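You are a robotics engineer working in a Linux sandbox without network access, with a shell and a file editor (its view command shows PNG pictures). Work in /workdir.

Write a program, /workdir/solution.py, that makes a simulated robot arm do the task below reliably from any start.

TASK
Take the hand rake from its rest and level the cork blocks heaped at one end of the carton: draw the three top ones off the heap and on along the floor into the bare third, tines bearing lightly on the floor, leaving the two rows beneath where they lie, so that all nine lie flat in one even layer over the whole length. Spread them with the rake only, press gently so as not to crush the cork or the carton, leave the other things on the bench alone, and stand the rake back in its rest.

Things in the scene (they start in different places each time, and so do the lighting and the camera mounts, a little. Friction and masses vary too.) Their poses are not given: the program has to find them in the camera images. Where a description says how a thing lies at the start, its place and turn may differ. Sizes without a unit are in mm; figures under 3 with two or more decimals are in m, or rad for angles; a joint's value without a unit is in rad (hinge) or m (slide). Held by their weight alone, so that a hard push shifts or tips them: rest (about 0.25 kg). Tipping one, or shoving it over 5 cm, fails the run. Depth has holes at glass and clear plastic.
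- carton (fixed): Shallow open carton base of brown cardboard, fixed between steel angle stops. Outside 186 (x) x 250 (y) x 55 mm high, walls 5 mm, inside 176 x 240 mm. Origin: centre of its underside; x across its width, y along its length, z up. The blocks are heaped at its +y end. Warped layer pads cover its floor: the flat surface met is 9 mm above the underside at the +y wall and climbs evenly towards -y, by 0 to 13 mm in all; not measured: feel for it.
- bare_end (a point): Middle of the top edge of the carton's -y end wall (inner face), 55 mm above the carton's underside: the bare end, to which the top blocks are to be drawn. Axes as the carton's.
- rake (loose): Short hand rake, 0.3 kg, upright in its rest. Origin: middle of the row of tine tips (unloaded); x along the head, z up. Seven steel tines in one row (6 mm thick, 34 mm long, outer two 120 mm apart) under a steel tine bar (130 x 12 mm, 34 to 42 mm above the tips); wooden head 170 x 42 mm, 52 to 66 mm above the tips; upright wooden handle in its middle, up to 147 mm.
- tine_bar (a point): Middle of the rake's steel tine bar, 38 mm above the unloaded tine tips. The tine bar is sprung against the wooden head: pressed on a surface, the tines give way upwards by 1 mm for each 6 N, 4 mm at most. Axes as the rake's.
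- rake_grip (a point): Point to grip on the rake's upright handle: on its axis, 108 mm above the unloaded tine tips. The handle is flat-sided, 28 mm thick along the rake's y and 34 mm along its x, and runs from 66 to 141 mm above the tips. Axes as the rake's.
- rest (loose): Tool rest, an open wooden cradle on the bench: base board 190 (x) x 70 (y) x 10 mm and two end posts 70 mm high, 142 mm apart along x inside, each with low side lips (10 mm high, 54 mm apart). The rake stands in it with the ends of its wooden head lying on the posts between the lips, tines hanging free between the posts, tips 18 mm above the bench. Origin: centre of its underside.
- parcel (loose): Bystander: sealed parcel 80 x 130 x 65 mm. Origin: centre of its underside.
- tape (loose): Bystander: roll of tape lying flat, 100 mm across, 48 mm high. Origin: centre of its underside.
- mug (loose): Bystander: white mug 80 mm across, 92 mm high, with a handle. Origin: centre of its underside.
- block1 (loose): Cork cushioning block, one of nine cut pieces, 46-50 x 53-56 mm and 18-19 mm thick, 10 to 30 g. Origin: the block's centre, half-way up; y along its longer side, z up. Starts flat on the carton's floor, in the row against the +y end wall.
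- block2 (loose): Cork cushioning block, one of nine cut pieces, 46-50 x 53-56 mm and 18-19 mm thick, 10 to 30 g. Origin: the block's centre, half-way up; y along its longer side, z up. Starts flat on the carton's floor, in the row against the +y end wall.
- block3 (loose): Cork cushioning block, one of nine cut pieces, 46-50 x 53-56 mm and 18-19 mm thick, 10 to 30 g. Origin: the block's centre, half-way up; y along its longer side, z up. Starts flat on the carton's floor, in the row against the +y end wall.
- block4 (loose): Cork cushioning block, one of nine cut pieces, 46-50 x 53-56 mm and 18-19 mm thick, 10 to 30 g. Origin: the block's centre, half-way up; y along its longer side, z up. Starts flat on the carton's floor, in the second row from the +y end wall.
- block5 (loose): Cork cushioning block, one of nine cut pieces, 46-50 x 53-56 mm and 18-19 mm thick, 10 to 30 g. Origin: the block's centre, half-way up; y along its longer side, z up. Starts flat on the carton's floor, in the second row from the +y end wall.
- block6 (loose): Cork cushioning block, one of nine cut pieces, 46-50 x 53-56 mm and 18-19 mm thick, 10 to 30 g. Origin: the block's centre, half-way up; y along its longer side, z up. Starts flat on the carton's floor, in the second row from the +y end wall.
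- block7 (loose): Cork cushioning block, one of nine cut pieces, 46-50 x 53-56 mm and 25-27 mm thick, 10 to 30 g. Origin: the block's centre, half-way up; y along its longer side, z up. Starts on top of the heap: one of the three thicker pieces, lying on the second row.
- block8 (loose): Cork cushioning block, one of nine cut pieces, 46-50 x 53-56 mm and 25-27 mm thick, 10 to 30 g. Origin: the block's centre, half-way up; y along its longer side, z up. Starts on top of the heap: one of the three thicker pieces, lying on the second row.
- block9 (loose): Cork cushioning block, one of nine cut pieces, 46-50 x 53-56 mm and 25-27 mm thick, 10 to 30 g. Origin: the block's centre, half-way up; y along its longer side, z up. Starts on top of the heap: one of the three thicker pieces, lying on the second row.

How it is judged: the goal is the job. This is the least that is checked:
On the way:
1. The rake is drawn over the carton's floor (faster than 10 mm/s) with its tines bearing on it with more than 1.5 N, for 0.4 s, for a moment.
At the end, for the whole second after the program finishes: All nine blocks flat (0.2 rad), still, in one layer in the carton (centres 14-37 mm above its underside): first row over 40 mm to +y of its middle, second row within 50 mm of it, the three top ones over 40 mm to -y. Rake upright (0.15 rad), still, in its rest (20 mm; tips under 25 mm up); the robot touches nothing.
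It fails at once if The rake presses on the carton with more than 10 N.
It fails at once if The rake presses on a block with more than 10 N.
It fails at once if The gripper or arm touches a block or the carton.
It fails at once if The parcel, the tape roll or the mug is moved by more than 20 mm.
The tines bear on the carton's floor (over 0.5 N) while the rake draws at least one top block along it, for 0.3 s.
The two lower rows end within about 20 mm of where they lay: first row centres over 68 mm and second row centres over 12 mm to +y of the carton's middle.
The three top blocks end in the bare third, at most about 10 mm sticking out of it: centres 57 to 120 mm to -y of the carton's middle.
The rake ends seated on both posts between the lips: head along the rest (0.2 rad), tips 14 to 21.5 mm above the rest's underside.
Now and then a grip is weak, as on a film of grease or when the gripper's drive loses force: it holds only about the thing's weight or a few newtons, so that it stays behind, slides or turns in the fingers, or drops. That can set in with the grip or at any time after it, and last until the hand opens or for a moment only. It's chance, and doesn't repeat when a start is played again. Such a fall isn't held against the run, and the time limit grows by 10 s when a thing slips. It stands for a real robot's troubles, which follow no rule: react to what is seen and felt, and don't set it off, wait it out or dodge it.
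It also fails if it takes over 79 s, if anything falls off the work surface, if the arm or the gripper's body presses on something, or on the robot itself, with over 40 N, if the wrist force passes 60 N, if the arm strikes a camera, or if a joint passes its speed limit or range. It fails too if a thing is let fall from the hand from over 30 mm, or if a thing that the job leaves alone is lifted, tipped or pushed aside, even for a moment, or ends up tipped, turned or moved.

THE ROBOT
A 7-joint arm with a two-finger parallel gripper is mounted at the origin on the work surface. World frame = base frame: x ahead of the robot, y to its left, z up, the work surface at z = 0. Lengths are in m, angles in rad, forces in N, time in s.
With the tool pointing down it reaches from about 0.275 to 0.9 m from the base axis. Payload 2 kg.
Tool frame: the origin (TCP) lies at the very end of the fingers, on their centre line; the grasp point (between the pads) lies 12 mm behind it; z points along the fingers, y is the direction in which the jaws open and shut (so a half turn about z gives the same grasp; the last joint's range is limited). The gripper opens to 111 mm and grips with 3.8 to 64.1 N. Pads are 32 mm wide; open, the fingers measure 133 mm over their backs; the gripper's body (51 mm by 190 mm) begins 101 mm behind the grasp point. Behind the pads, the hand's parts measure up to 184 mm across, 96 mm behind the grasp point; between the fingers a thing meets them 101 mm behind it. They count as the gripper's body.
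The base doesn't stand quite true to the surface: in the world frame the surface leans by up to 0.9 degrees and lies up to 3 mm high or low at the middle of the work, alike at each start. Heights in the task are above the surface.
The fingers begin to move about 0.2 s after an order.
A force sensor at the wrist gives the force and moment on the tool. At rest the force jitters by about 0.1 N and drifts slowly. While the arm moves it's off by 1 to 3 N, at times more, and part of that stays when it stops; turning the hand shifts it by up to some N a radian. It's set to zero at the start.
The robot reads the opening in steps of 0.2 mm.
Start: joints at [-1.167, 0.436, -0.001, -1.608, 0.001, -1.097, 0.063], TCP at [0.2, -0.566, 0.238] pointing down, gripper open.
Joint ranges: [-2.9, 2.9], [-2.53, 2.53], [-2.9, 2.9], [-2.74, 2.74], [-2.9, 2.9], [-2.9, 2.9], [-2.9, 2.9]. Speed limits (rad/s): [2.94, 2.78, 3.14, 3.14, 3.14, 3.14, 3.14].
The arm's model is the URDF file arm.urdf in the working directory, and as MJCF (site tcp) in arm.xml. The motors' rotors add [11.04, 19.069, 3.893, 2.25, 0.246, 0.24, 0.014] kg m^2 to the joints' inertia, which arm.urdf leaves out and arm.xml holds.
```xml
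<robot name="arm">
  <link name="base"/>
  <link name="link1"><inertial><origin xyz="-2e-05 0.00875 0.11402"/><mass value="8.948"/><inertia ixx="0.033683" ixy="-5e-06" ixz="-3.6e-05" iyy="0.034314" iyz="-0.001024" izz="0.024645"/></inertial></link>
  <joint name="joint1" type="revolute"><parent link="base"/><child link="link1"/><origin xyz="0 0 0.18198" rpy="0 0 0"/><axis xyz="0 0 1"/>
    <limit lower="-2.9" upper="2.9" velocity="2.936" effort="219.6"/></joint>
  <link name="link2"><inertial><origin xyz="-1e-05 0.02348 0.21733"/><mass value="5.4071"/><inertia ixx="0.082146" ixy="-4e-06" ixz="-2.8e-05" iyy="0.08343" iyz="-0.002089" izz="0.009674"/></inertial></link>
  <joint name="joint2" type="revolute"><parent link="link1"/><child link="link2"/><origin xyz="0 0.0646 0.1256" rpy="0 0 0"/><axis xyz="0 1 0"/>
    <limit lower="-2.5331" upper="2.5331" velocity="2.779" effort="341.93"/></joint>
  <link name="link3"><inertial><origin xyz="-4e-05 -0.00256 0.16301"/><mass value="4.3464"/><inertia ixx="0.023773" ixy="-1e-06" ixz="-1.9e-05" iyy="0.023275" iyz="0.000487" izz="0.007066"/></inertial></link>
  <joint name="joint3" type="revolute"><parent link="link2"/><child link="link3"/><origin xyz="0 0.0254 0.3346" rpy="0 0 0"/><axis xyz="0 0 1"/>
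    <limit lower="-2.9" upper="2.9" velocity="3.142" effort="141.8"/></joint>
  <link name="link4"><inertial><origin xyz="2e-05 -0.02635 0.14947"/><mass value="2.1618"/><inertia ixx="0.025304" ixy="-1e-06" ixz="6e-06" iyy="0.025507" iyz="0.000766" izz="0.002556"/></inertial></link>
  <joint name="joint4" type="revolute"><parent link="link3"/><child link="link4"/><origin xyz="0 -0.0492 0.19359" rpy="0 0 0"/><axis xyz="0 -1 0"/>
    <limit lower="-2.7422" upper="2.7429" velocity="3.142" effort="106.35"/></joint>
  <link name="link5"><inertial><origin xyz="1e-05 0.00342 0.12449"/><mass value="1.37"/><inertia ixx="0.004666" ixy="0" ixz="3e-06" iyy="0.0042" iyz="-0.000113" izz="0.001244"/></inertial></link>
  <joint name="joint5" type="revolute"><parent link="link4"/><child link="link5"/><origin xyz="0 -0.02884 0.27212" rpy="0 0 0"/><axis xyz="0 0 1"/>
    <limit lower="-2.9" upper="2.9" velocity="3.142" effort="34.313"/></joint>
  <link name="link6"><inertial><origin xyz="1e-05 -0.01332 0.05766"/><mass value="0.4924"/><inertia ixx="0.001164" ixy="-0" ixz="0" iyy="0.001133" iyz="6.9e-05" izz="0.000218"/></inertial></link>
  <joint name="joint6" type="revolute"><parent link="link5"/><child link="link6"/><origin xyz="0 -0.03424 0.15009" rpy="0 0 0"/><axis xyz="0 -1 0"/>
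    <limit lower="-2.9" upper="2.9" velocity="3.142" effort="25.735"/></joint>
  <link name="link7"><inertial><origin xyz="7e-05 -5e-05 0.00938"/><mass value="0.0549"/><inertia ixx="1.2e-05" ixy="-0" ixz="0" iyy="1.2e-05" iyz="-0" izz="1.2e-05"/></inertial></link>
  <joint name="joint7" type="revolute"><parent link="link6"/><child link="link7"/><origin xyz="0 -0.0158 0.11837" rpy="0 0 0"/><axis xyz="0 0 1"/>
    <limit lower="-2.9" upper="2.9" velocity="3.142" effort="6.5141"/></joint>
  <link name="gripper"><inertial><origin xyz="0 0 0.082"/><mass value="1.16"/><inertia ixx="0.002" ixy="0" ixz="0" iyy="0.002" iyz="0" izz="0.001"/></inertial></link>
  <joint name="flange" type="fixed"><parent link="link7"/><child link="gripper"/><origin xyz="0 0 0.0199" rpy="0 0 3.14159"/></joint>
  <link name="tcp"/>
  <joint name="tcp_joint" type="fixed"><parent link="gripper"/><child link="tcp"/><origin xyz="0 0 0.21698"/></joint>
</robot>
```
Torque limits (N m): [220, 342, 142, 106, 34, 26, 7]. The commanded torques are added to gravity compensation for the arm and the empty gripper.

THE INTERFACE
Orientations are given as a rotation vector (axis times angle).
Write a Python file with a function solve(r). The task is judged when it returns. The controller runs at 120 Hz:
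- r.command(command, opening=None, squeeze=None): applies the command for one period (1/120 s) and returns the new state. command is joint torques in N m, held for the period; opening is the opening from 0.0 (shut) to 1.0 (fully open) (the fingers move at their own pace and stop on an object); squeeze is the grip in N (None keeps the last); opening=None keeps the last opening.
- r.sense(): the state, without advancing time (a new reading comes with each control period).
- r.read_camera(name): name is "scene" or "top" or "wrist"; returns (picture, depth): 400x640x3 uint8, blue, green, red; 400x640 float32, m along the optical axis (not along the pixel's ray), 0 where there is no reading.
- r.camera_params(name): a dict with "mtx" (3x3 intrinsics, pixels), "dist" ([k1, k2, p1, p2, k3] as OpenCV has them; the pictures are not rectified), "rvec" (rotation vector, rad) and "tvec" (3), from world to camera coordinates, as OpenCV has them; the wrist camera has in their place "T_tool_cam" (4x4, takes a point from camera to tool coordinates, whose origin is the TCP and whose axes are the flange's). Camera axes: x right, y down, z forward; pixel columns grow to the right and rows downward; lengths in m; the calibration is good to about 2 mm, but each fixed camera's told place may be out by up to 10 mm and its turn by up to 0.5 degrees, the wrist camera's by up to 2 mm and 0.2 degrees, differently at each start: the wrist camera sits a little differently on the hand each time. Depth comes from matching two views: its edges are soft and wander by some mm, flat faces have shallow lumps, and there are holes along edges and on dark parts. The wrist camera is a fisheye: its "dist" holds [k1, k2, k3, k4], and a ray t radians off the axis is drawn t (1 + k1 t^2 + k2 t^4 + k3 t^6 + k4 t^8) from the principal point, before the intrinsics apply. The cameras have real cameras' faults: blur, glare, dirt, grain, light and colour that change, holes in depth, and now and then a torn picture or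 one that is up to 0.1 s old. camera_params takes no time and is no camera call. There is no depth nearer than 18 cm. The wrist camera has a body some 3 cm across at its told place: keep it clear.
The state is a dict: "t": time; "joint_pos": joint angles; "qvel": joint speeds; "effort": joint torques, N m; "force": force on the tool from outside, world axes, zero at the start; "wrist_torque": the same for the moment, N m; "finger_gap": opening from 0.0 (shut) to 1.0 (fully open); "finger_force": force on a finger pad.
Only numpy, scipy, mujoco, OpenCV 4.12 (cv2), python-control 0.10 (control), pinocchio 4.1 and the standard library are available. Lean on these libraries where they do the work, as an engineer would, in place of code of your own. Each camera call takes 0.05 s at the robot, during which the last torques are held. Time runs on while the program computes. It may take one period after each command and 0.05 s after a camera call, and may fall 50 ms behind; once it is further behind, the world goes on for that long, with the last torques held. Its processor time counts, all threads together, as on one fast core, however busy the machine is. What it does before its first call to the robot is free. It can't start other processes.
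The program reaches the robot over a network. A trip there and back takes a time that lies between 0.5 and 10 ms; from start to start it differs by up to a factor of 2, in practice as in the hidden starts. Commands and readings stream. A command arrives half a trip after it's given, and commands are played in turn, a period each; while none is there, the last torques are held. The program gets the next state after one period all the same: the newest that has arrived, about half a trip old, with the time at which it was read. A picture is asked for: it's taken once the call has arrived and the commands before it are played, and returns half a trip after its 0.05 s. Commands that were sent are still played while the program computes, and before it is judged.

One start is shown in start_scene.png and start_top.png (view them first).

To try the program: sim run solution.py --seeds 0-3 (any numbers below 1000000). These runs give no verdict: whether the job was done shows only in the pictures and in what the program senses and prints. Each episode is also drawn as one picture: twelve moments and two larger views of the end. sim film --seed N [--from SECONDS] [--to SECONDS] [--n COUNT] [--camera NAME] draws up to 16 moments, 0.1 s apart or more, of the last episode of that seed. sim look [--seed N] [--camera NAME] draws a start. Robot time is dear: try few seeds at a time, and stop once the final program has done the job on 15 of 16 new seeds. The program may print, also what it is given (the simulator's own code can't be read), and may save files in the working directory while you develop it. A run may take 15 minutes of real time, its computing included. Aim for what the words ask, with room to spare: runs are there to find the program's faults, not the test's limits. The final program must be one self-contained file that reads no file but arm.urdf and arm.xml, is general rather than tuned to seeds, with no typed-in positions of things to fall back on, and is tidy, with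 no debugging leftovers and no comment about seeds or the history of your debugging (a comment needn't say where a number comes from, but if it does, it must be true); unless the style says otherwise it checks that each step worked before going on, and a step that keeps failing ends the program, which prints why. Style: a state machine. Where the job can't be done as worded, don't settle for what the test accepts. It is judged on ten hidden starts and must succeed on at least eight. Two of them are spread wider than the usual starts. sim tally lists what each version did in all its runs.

```bash
cd /workdir; ls -la; cat arm.xml; sim --help; nproc
```

View /workdir/start_scene.png

View /workdir/start_top.png

```text
total 752
drwxr-xr-x  3 agent agent   4096 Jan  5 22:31 .
drwxr-xr-x 23 root  root    4096 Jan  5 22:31 ..
-rw-r--r--  1 agent agent   3482 Jan  1  1970 arm.urdf
-rw-r--r--  1 agent agent   2414 Jan  1  1970 arm.xml
drwxr-xr-x  2 agent agent   4096 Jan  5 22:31 pics
-rw-r--r--  1 agent agent 430767 Jan  1  1970 start_scene.png
-rw-r--r--  1 agent agent 312044 Jan  1  1970 start_top.png
<mujoco model="arm">
  <compiler angle="radian" eulerseq="XYZ"/>
  <worldbody>
    <body name="link1" pos="0 0 0.18198" euler="0 0 0">
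      <joint name="joint1" axis="0 0 1" range="-2.9 2.9" armature="11"/>
      <inertial pos="-2e-05 0.00875 0.11402" mass="8.948" fullinertia="0.033683 0.034314 0.024645 -5e-06 -3.6e-05 -0.001024"/>
      <body name="link2" pos="0 0.0646 0.1256" euler="0 0 0">
        <joint name="joint2" axis="0 1 0" range="-2.5331 2.5331" armature="19.1"/>
        <inertial pos="-1e-05 0.02348 0.21733" mass="5.4071" fullinertia="0.082146 0.08343 0.009674 -4e-06 -2.8e-05 -0.002089"/>
        <body name="link3" pos="0 0.0254 0.3346" euler="0 0 0">
          <joint name="joint3" axis="0 0 1" range="-2.9 2.9" armature="3.89"/>
          <inertial pos="-4e-05 -0.00256 0.16301" mass="4.3464" fullinertia="0.023773 0.023275 0.007066 -1e-06 -1.9e-05 0.000487"/>
          <body name="link4" pos="0 -0.0492 0.19359" euler="0 0 0">
            <joint name="joint4" axis="0 -1 0" range="-2.7422 2.7429" armature="2.25"/>
            <inertial pos="2e-05 -0.02635 0.14947" mass="2.1618" fullinertia="0.025304 0.025507 0.002556 -1e-06 6e-06 0.000766"/>
            <body name="link5" pos="0 -0.02884 0.27212" euler="0 0 0">
              <joint name="joint5" axis="0 0 1" range="-2.9 2.9" armature="0.246"/>
              <inertial pos="1e-05 0.00342 0.12449" mass="1.37" fullinertia="0.004666 0.0042 0.001244 0 3e-06 -0.000113"/>
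              <body name="link6" pos="0 -0.03424 0.15009" euler="0 0 0">
                <joint name="joint6" axis="0 -1 0" range="-2.9 2.9" armature="0.24"/>
                <inertial pos="1e-05 -0.01332 0.05766" mass="0.4924" fullinertia="0.001164 0.001133 0.000218 -0 0 6.9e-05"/>
                <body name="link7" pos="0 -0.0158 0.11837" euler="0 0 0">
                  <joint name="joint7" axis="0 0 1" range="-2.9 2.9" armature="0.0138"/>
                  <inertial pos="7e-05 -5e-05 0.00938" mass="0.0549" fullinertia="1.2e-05 1.2e-05 1.2e-05 -0 0 -0"/>
                  <body name="gripper" pos="0 0 0.0199" euler="0 0 3.14159">
                    <inertial pos="0 0 0.082" mass="1.16" diaginertia="0.002 0.002 0.001"/>
                    <site name="tcp" pos="0 0 0.21698"/>
                  </body>
                </body>
              </body>
            </body>
          </body>
        </body>
      </body>
    </body>
  </worldbody>
</mujoco>usage: sim [-h] {run,look,film,tally} ...

positional arguments:
  {run,look,film,tally}

options:
  -h, --help            show this help message and exit
4
```

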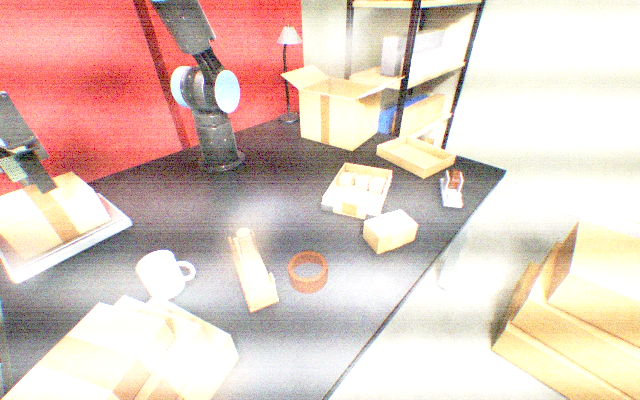

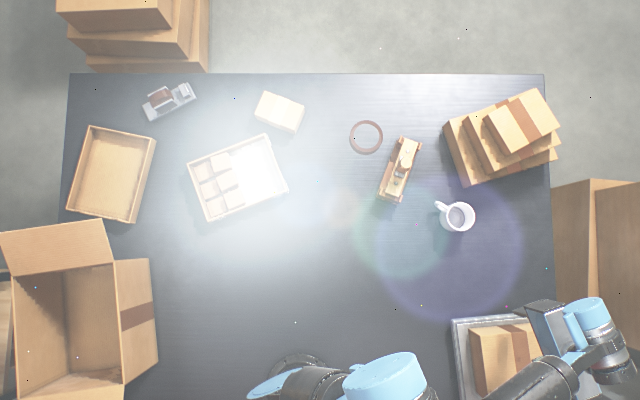

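```bash
cd /workdir; for c in run look film tally; do sim $c --help; done; mkdir -p dev data
cat > dev/grab.py <<'E'
import numpy as np, pickle, time
def solve(r):
    d={}
    s=r.sense(); print(s)
    for n in ['top','scene','wrist']:
        d[n]=(r.camera_params(n),[r.read_camera(n) for i in range(3)])
        print(n,d[n][0])
    d['s']=r.sense(); print(d['s'])
    pickle.dump(d,open('data/start_%d.pkl'%(abs(int(d['top'][0]['tvec'][0]*1e7))),'wb'))
E
time sim run dev/grab.py --seeds 0-5; ls data pics
```

```text
usage: sim run [-h] [--seeds SEEDS] [--film] program

positional arguments:
  program

options:
  -h, --help     show this help message and exit
  --seeds SEEDS
  --film
usage: sim look [-h] [--seed SEED] [--camera CAMERA]

options:
  -h, --help       show this help message and exit
  --seed SEED
  --camera CAMERA
usage: sim film [-h] [--seed SEED] [--from START] [--to STOP] [--n N]
                [--camera CAMERA]

options:
  -h, --help       show this help message and exit
  --seed SEED
  --from START
  --to STOP
  --n N
  --camera CAMERA
usage: sim tally [-h] [program]

positional arguments:
  program

options:
  -h, --help  show this help message and exit
seed 0: ran (1.81 s)
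  peaks (forces smoothed over 0.04 s; joint_speed as a share of its limit): {'wrist_N': 0.02, 'joint_speed': 0.0}
  printed:
    {'t': 0.0, 'joint_pos': array([-1.16660612e+00,  4.36961647e-01, -1.08862287e-03, -1.60899764e+00,
            7.24448471e-04, -1.09715925e+00,  6.30378402e-02]), 'qvel': array([-1.64213514e-03, -6.80881605e-04, -1.35383726e-03, -5.35073105e-05,
            7.71847323e-04,  2.51508805e-03,  2.46252051e-04]), 'effort': array([-5.63273819e-01, -3.94188537e+01, -2.31472123e+00,  1.38619662e+01,
           -7.42140016e-01, -1.08387608e-02,  1.69527058e-02]), 'force': array([0., 0., 0.]), 'wrist_torque': array([-0.00307366, -0.00198815, -0.00462327]), 'finger_force': 0.0, 'finger_gap': 0.9998381003777659}
    top {'mtx': array([[489.59,   0.  , 316.41],
           [  0.  , 489.59, 177.19],
           [  0.  ,   0.  ,   1.  ]]), 'dist': array([0., 0., 0., 0., 0.]), 'rvec': array([ 2.12269663, -2.14454768,  0.17956043]), 'tvec': array([-0.05699249,  0.63145619,  1.37544441])}
    scene {'mtx': array([[280.59259259,   0.        , 319.5       ],
           [  0.        , 280.59259259, 199.5       ],
           [  0.        ,   0.        ,   1.        ]]), 'dist': array([ 0.003 , -0.0001,  0.    ,  0.    ,  0.    ]), 'rvec': array([ 2.09790552,  0.89296998, -0.4088367 ]), 'tvec': array([-0.39073874, -0.22145866,  1.28540025])}
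    wrist {'mtx': array([[352.83333333,   0.        , 319.5       ],
           [  0.        , 353.72222222, 199.5       ],
           [  0.        ,   0.        ,   1.        ]]), 'dist': array([ 0.36997,  1.08953, -2.08584,  0.91086]), 'T_tool_cam': array([[ 4.03638369e-04, -9.66808720e-01, -2.55500950e-01,
             7.98226781e-02],
           [ 9.99999879e-01,  3.18775876e-04,  3.73552522e-04,
             3.53895826e-03],
           [-2.79706297e-04, -2.55501070e-01,  9.66808732e-01,
            -1.97642099e-01],
           [ 0.00000000e+00,  0.00000000e+00,  0.00000000e+00,
             1.00000000e+00]])}
    {'t': 0.5083, 'joint_pos': array([-1.16658189e+00,  4.36979200e-01, -1.16478599e-03, -1.60898433e+00,
            6.84503656e-04, -1.09710663e+00,  6.29904934e-02]), 'qvel': array([ 0.00082147,  0.00013191, -0.00122247, -0.00050453,  0.00059952,
            0.00021483,  0.00133071]), 'effort': array([-5.63293200e-01, -3.93901125e+01, -2.33371435e+00,  1.37819594e+01,
           -7.30511899e-01, -9.75734040e-03,  1.54972376e-02]), 'force': array([-0.02625783, -0.01023755, -0.13529856]), 'wrist_torque': array([-0.00199931,  0.00144133,  0.0022073 ]), 'finger_force': 0.0, 'finger_gap': 0.9998381003777659}
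seed 1: ran (1.78 s)
  peaks (forces smoothed over 0.04 s; joint_speed as a share of its limit): {'wrist_N': 0.02, 'joint_speed': 0.0}
  printed:
    {'t': 0.0, 'joint_pos': array([-1.16658169e+00,  4.36984038e-01, -1.12269562e-03, -1.60902196e+00,
            7.31350241e-04, -1.09709463e+00,  6.29895483e-02]), 'qvel': array([-1.40358677e-03, -7.50541428e-05,  1.75848960e-03,  1.35773318e-03,
            9.76618856e-04,  1.27683575e-03,  7.13611799e-04]), 'effort': array([-5.60801102e-01, -3.94004543e+01, -2.30587599e+00,  1.38838685e+01,
           -7.25750102e-01, -3.77211869e-03,  1.66646214e-02]), 'force': array([0., 0., 0.]), 'wrist_torque': array([ 0.00456229, -0.0104383 ,  0.00308828]), 'finger_force': 0.0, 'finger_gap': 0.9998381003777659}
    top {'mtx': array([[489.59,   0.  , 316.41],
           [  0.  , 489.59, 177.19],
           [  0.  ,   0.  ,   1.  ]]), 'dist': array([0., 0., 0., 0., 0.]), 'rvec': array([ 2.10433215, -2.14790588,  0.17892238]), 'tvec': array([-0.02927322,  0.62255751,  1.39224793])}
    scene {'mtx': array([[280.59259259,   0.        , 319.5       ],
           [  0.        , 280.59259259, 199.5       ],
           [  0.        ,   0.        ,   1.        ]]), 'dist': array([ 0.003 , -0.0001,  0.    ,  0.    ,  0.    ]), 'rvec': array([ 2.06130733,  0.85557718, -0.40599507]), 'tvec': array([-0.40877711, -0.20457557,  1.27506538])}
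    wrist {'mtx': array([[352.83333333,   0.        , 319.5       ],
           [  0.        , 353.72222222, 199.5       ],
           [  0.        ,   0.        ,   1.        ]]), 'dist': array([ 0.36997,  1.08953, -2.08584,  0.91086]), 'T_tool_cam': array([[ 4.03638369e-04, -9.66808720e-01, -2.55500950e-01,
             7.98225428e-02],
           [ 9.99999879e-01,  3.18775876e-04,  3.73552522e-04,
             3.54027708e-03],
           [-2.79706297e-04, -2.55501070e-01,  9.66808732e-01,
            -1.97641994e-01],
           [ 0.00000000e+00,  0.00000000e+00,  0.00000000e+00,
             1.00000000e+00]])}
    {'t': 0.4833, 'joint_pos': array([-1.16659012e+00,  4.36981993e-01, -1.13577700e-03, -1.60897356e+00,
            7.30800014e-04, -1.09715045e+00,  6.30167428e-02]), 'qvel': array([ 0.00072269,  0.00129083,  0.00032777, -0.00049029, -0.00065834,
           -0.00114179, -0.00121472]), 'effort': array([-5.52774090e-01, -3.93826674e+01, -2.33915966e+00,  1.37812167e+01,
           -7.19720470e-01, -4.48559879e-02, -2.29909813e-02]), 'force': array([ 0.01799103, -0.03921305, -0.01436141]), 'wrist_torque': array([0.00598344, 0.00627895, 0.00318577]), 'finger_force': 0.0, 'finger_gap': 0.9998381003777659}
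seed 2: ran (1.79 s)
  peaks (forces smoothed over 0.04 s; joint_speed as a share of its limit): {'wrist_N': 0.02, 'joint_speed': 0.0}
  printed:
    {'t': 0.0, 'joint_pos': array([-1.16654880e+00,  4.36984874e-01, -1.10698187e-03, -1.60899992e+00,
            7.04768692e-04, -1.09707503e+00,  6.30058309e-02]), 'qvel': array([ 0.00100608,  0.00057582,  0.00097479, -0.00124278,  0.00077524,
            0.00044447,  0.00020935]), 'effort': array([-5.63605750e-01, -3.94173429e+01, -2.33337528e+00,  1.38617655e+01,
           -7.37099316e-01, -9.59002262e-03, -2.94910759e-03]), 'force': array([0., 0., 0.]), 'wrist_torque': array([ 0.001149  ,  0.00599439, -0.00326477]), 'finger_force': 0.0, 'finger_gap': 0.9998381003777659}
    top {'mtx': array([[489.59,   0.  , 316.41],
           [  0.  , 489.59, 177.19],
           [  0.  ,   0.  ,   1.  ]]), 'dist': array([0., 0., 0., 0., 0.]), 'rvec': array([ 2.15537875, -2.12271937,  0.20715017]), 'tvec': array([-0.07090419,  0.6350853 ,  1.39930753])}
    scene {'mtx': array([[280.59259259,   0.        , 319.5       ],
           [  0.        , 280.59259259, 199.5       ],
           [  0.        ,   0.        ,   1.        ]]), 'dist': array([ 0.003 , -0.0001,  0.    ,  0.    ,  0.    ]), 'rvec': array([ 2.10000453,  0.89782518, -0.43717741]), 'tvec': array([-0.38327988, -0.23537894,  1.28816223])}
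    wrist {'mtx': array([[352.83333333,   0.        , 319.5       ],
           [  0.        , 353.72222222, 199.5       ],
           [  0.        ,   0.        ,   1.        ]]), 'dist': array([ 0.36997,  1.08953, -2.08584,  0.91086]), 'T_tool_cam': array([[ 4.03638369e-04, -9.66808720e-01, -2.55500950e-01,
             7.98231326e-02],
           [ 9.99999879e-01,  3.18775876e-04,  3.73552522e-04,
             3.54339094e-03],
           [-2.79706297e-04, -2.55501070e-01,  9.66808732e-01,
            -1.97642627e-01],
           [ 0.00000000e+00,  0.00000000e+00,  0.00000000e+00,
             1.00000000e+00]])}
    {'t': 0.4917, 'joint_pos': array([-1.16660287e+00,  4.36978583e-01, -1.10965263e-03, -1.60899476e+00,
            7.56904491e-04, -1.09709804e+00,  6.29835875e-02]), 'qvel': array([ 0.0007059 ,  0.00118867, -0.00054591,  0.00031079, -0.00103299,
            0.00017356,  0.00020762]), 'effort': array([-5.34940104e-01, -3.94181172e+01, -2.33648438e+00,  1.38218007e+01,
           -7.52877451e-01, -6.07020450e-03,  2.37145343e-02]), 'force': array([ 0.02446464, -0.08015556,  0.02868097]), 'wrist_torque': array([0.0055078 , 0.00083655, 0.00421561]), 'finger_force': 0.0, 'finger_gap': 0.9998381003777659}
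seed 3: ran (1.79 s)
  peaks (forces smoothed over 0.04 s; joint_speed as a share of its limit): {'wrist_N': 0.02, 'joint_speed': 0.0}
  printed:
    {'t': 0.0, 'joint_pos': array([-1.16657250e+00,  4.36980478e-01, -1.13138452e-03, -1.60900269e+00,
            7.64233269e-04, -1.09710750e+00,  6.30135350e-02]), 'qvel': array([ 1.54559740e-04,  8.97773970e-04, -3.24746751e-04, -8.62960505e-04,
           -1.50952104e-05, -9.53990326e-04, -3.38481796e-06]), 'effort': array([-5.44925607e-01, -3.94094857e+01, -2.32376918e+00,  1.38449622e+01,
           -7.37577666e-01,  1.08942581e-03,  2.05046459e-02]), 'force': array([0., 0., 0.]), 'wrist_torque': array([-0.0030364 , -0.00422114, -0.00645486]), 'finger_force': 0.0, 'finger_gap': 0.9998381003777659}
    top {'mtx': array([[489.59,   0.  , 316.41],
           [  0.  , 489.59, 177.19],
           [  0.  ,   0.  ,   1.  ]]), 'dist': array([0., 0., 0., 0., 0.]), 'rvec': array([ 2.16736084, -2.11774953,  0.15127562]), 'tvec': array([-0.0552975 ,  0.60863644,  1.41593543])}
    scene {'mtx': array([[280.59259259,   0.        , 319.5       ],
           [  0.        , 280.59259259, 199.5       ],
           [  0.        ,   0.        ,   1.        ]]), 'dist': array([ 0.003 , -0.0001,  0.    ,  0.    ,  0.    ]), 'rvec': array([ 2.09666921,  0.89798299, -0.42244174]), 'tvec': array([-0.38533983, -0.24258758,  1.2932637 ])}
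    wrist {'mtx': array([[352.83333333,   0.        , 319.5       ],
           [  0.        , 353.72222222, 199.5       ],
           [  0.        ,   0.        ,   1.        ]]), 'dist': array([ 0.36997,  1.08953, -2.08584,  0.91086]), 'T_tool_cam': array([[ 4.03638369e-04, -9.66808720e-01, -2.55500950e-01,
             7.98224809e-02],
           [ 9.99999879e-01,  3.18775876e-04,  3.73552522e-04,
             3.54033190e-03],
           [-2.79706297e-04, -2.55501070e-01,  9.66808732e-01,
            -1.97641934e-01],
           [ 0.00000000e+00,  0.00000000e+00,  0.00000000e+00,
             1.00000000e+00]])}
    {'t': 0.4917, 'joint_pos': array([-1.16659556e+00,  4.36960544e-01, -1.12919325e-03, -1.60900937e+00,
            7.33585320e-04, -1.09711055e+00,  6.30114916e-02]), 'qvel': array([-0.00098965,  0.00026022,  0.00050181,  0.00033986, -0.00072845,
           -0.00091917, -0.00127312]), 'effort': array([-5.50228520e-01, -3.94184341e+01, -2.32756138e+00,  1.37932083e+01,
           -7.21291043e-01, -3.18923272e-02,  3.60736911e-02]), 'force': array([-0.03853223, -0.03738103, -0.02823294]), 'wrist_torque': array([0.00526625, 0.01098554, 0.00161846]), 'finger_force': 0.0, 'finger_gap': 0.9998381003777659}
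seed 4: ran (1.78 s)
  peaks (forces smoothed over 0.04 s; joint_speed as a share of its limit): {'wrist_N': 0.02, 'joint_speed': 0.0}
  printed:
    {'t': 0.0, 'joint_pos': array([-1.16657593e+00,  4.36985066e-01, -1.11388108e-03, -1.60898310e+00,
            7.36446769e-04, -1.09710917e+00,  6.29605159e-02]), 'qvel': array([-4.82486170e-04, -7.29689814e-04, -7.51735483e-04,  3.31224437e-04,
            6.10559781e-04, -2.88194163e-04, -7.61444049e-06]), 'effort': array([-5.57002821e-01, -3.94322336e+01, -2.33049290e+00,  1.38651397e+01,
           -7.45947761e-01,  1.46323562e-02, -7.40634947e-03]), 'force': array([0., 0., 0.]), 'wrist_torque': array([ 0.01198937, -0.00861127,  0.01287521]), 'finger_force': 0.0, 'finger_gap': 0.9998381003777659}
    top {'mtx': array([[489.59,   0.  , 316.41],
           [  0.  , 489.59, 177.19],
           [  0.  ,   0.  ,   1.  ]]), 'dist': array([0., 0., 0., 0., 0.]), 'rvec': array([ 2.13129885, -2.11374429,  0.17333464]), 'tvec': array([-0.04801301,  0.6254257 ,  1.39324684])}
    scene {'mtx': array([[280.59259259,   0.        , 319.5       ],
           [  0.        , 280.59259259, 199.5       ],
           [  0.        ,   0.        ,   1.        ]]), 'dist': array([ 0.003 , -0.0001,  0.    ,  0.    ,  0.    ]), 'rvec': array([ 2.06631406,  0.89695589, -0.44711184]), 'tvec': array([-0.38216897, -0.18991009,  1.29247533])}
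    wrist {'mtx': array([[352.83333333,   0.        , 319.5       ],
           [  0.        , 353.72222222, 199.5       ],
           [  0.        ,   0.        ,   1.        ]]), 'dist': array([ 0.36997,  1.08953, -2.08584,  0.91086]), 'T_tool_cam': array([[ 4.03638369e-04, -9.66808720e-01, -2.55500950e-01,
             7.98224627e-02],
           [ 9.99999879e-01,  3.18775876e-04,  3.73552522e-04,
             3.53977015e-03],
           [-2.79706297e-04, -2.55501070e-01,  9.66808732e-01,
            -1.97641905e-01],
           [ 0.00000000e+00,  0.00000000e+00,  0.00000000e+00,
             1.00000000e+00]])}
    {'t': 0.4833, 'joint_pos': array([-1.16658055e+00,  4.36996140e-01, -1.15644732e-03, -1.60903463e+00,
            7.03109681e-04, -1.09711642e+00,  6.29832203e-02]), 'qvel': array([-2.29729498e-03,  4.47170640e-04,  4.62601918e-04, -4.45741691e-06,
           -2.71189343e-04,  1.82337492e-04, -6.19886433e-04]), 'effort': array([-5.36677107e-01, -3.93901017e+01, -2.34001187e+00,  1.38012562e+01,
           -7.20489720e-01, -2.13015528e-02, -6.25964986e-03]), 'force': array([ 0.05873815, -0.00217997, -0.00200707]), 'wrist_torque': array([ 0.00548156,  0.00418831, -0.0023165 ]), 'finger_force': 0.0, 'finger_gap': 0.9998381003777659}
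seed 5: ran (1.79 s)
  peaks (forces smoothed over 0.04 s; joint_speed as a share of its limit): {'wrist_N': 0.02, 'joint_speed': 0.0}
  printed:
    {'t': 0.0, 'joint_pos': array([-1.16657066e+00,  4.36959160e-01, -1.12023396e-03, -1.60903995e+00,
            7.41088037e-04, -1.09713987e+00,  6.29531160e-02]), 'qvel': array([-8.10962186e-04, -1.45131292e-03,  4.93247222e-04, -7.89374132e-05,
            7.03963136e-04, -2.01887061e-03, -9.53423338e-04]), 'effort': array([-5.49328496e-01, -3.94367024e+01, -2.31362960e+00,  1.38364931e+01,
           -7.49267969e-01, -1.41594731e-02,  2.44612052e-02]), 'force': array([0., 0., 0.]), 'wrist_torque': array([-0.00101324,  0.00271212,  0.00434756]), 'finger_force': 0.0, 'finger_gap': 0.9998381003777659}
    top {'mtx': array([[489.59,   0.  , 316.41],
           [  0.  , 489.59, 177.19],
           [  0.  ,   0.  ,   1.  ]]), 'dist': array([0., 0., 0., 0., 0.]), 'rvec': array([ 2.12162359, -2.16021801,  0.19157834]), 'tvec': array([-0.04947418,  0.61905405,  1.3863118 ])}
    scene {'mtx': array([[280.59259259,   0.        , 319.5       ],
           [  0.        , 280.59259259, 199.5       ],
           [  0.        ,   0.        ,   1.        ]]), 'dist': array([ 0.003 , -0.0001,  0.    ,  0.    ,  0.    ]), 'rvec': array([ 2.08057516,  0.88457129, -0.39959361]), 'tvec': array([-0.40377152, -0.22211826,  1.28471819])}
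    wrist {'mtx': array([[352.83333333,   0.        , 319.5       ],
           [  0.        , 353.72222222, 199.5       ],
           [  0.        ,   0.        ,   1.        ]]), 'dist': array([ 0.36997,  1.08953, -2.08584,  0.91086]), 'T_tool_cam': array([[ 4.03638369e-04, -9.66808720e-01, -2.55500950e-01,
             7.98231562e-02],
           [ 9.99999879e-01,  3.18775876e-04,  3.73552522e-04,
             3.54260487e-03],
           [-2.79706297e-04, -2.55501070e-01,  9.66808732e-01,
            -1.97642638e-01],
           [ 0.00000000e+00,  0.00000000e+00,  0.00000000e+00,
             1.00000000e+00]])}
    {'t': 0.4917, 'joint_pos': array([-1.16657752e+00,  4.36973314e-01, -1.15074532e-03, -1.60899095e+00,
            7.03502308e-04, -1.09712271e+00,  6.30028542e-02]), 'qvel': array([ 0.00026031, -0.00144238, -0.00148246,  0.00052284,  0.00138777,
           -0.00023891, -0.00016489]), 'effort': array([-5.40998878e-01, -3.93984444e+01, -2.35559424e+00,  1.37920668e+01,
           -7.30568921e-01, -3.17800994e-02,  8.71718148e-03]), 'force': array([2.44146477e-02, 4.25168937e-03, 2.04642066e-05]), 'wrist_torque': array([ 0.00798732, -0.00256522,  0.00434191]), 'finger_force': 0.0, 'finger_gap': 0.9998381003777659}
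6 run
data:
start_292732.pkl
start_480130.pkl
start_494741.pkl
start_552975.pkl
start_569924.pkl
start_709041.pkl

pics:

real	0m12.073s
user	0m0.021s
sys	0m0.008s
```

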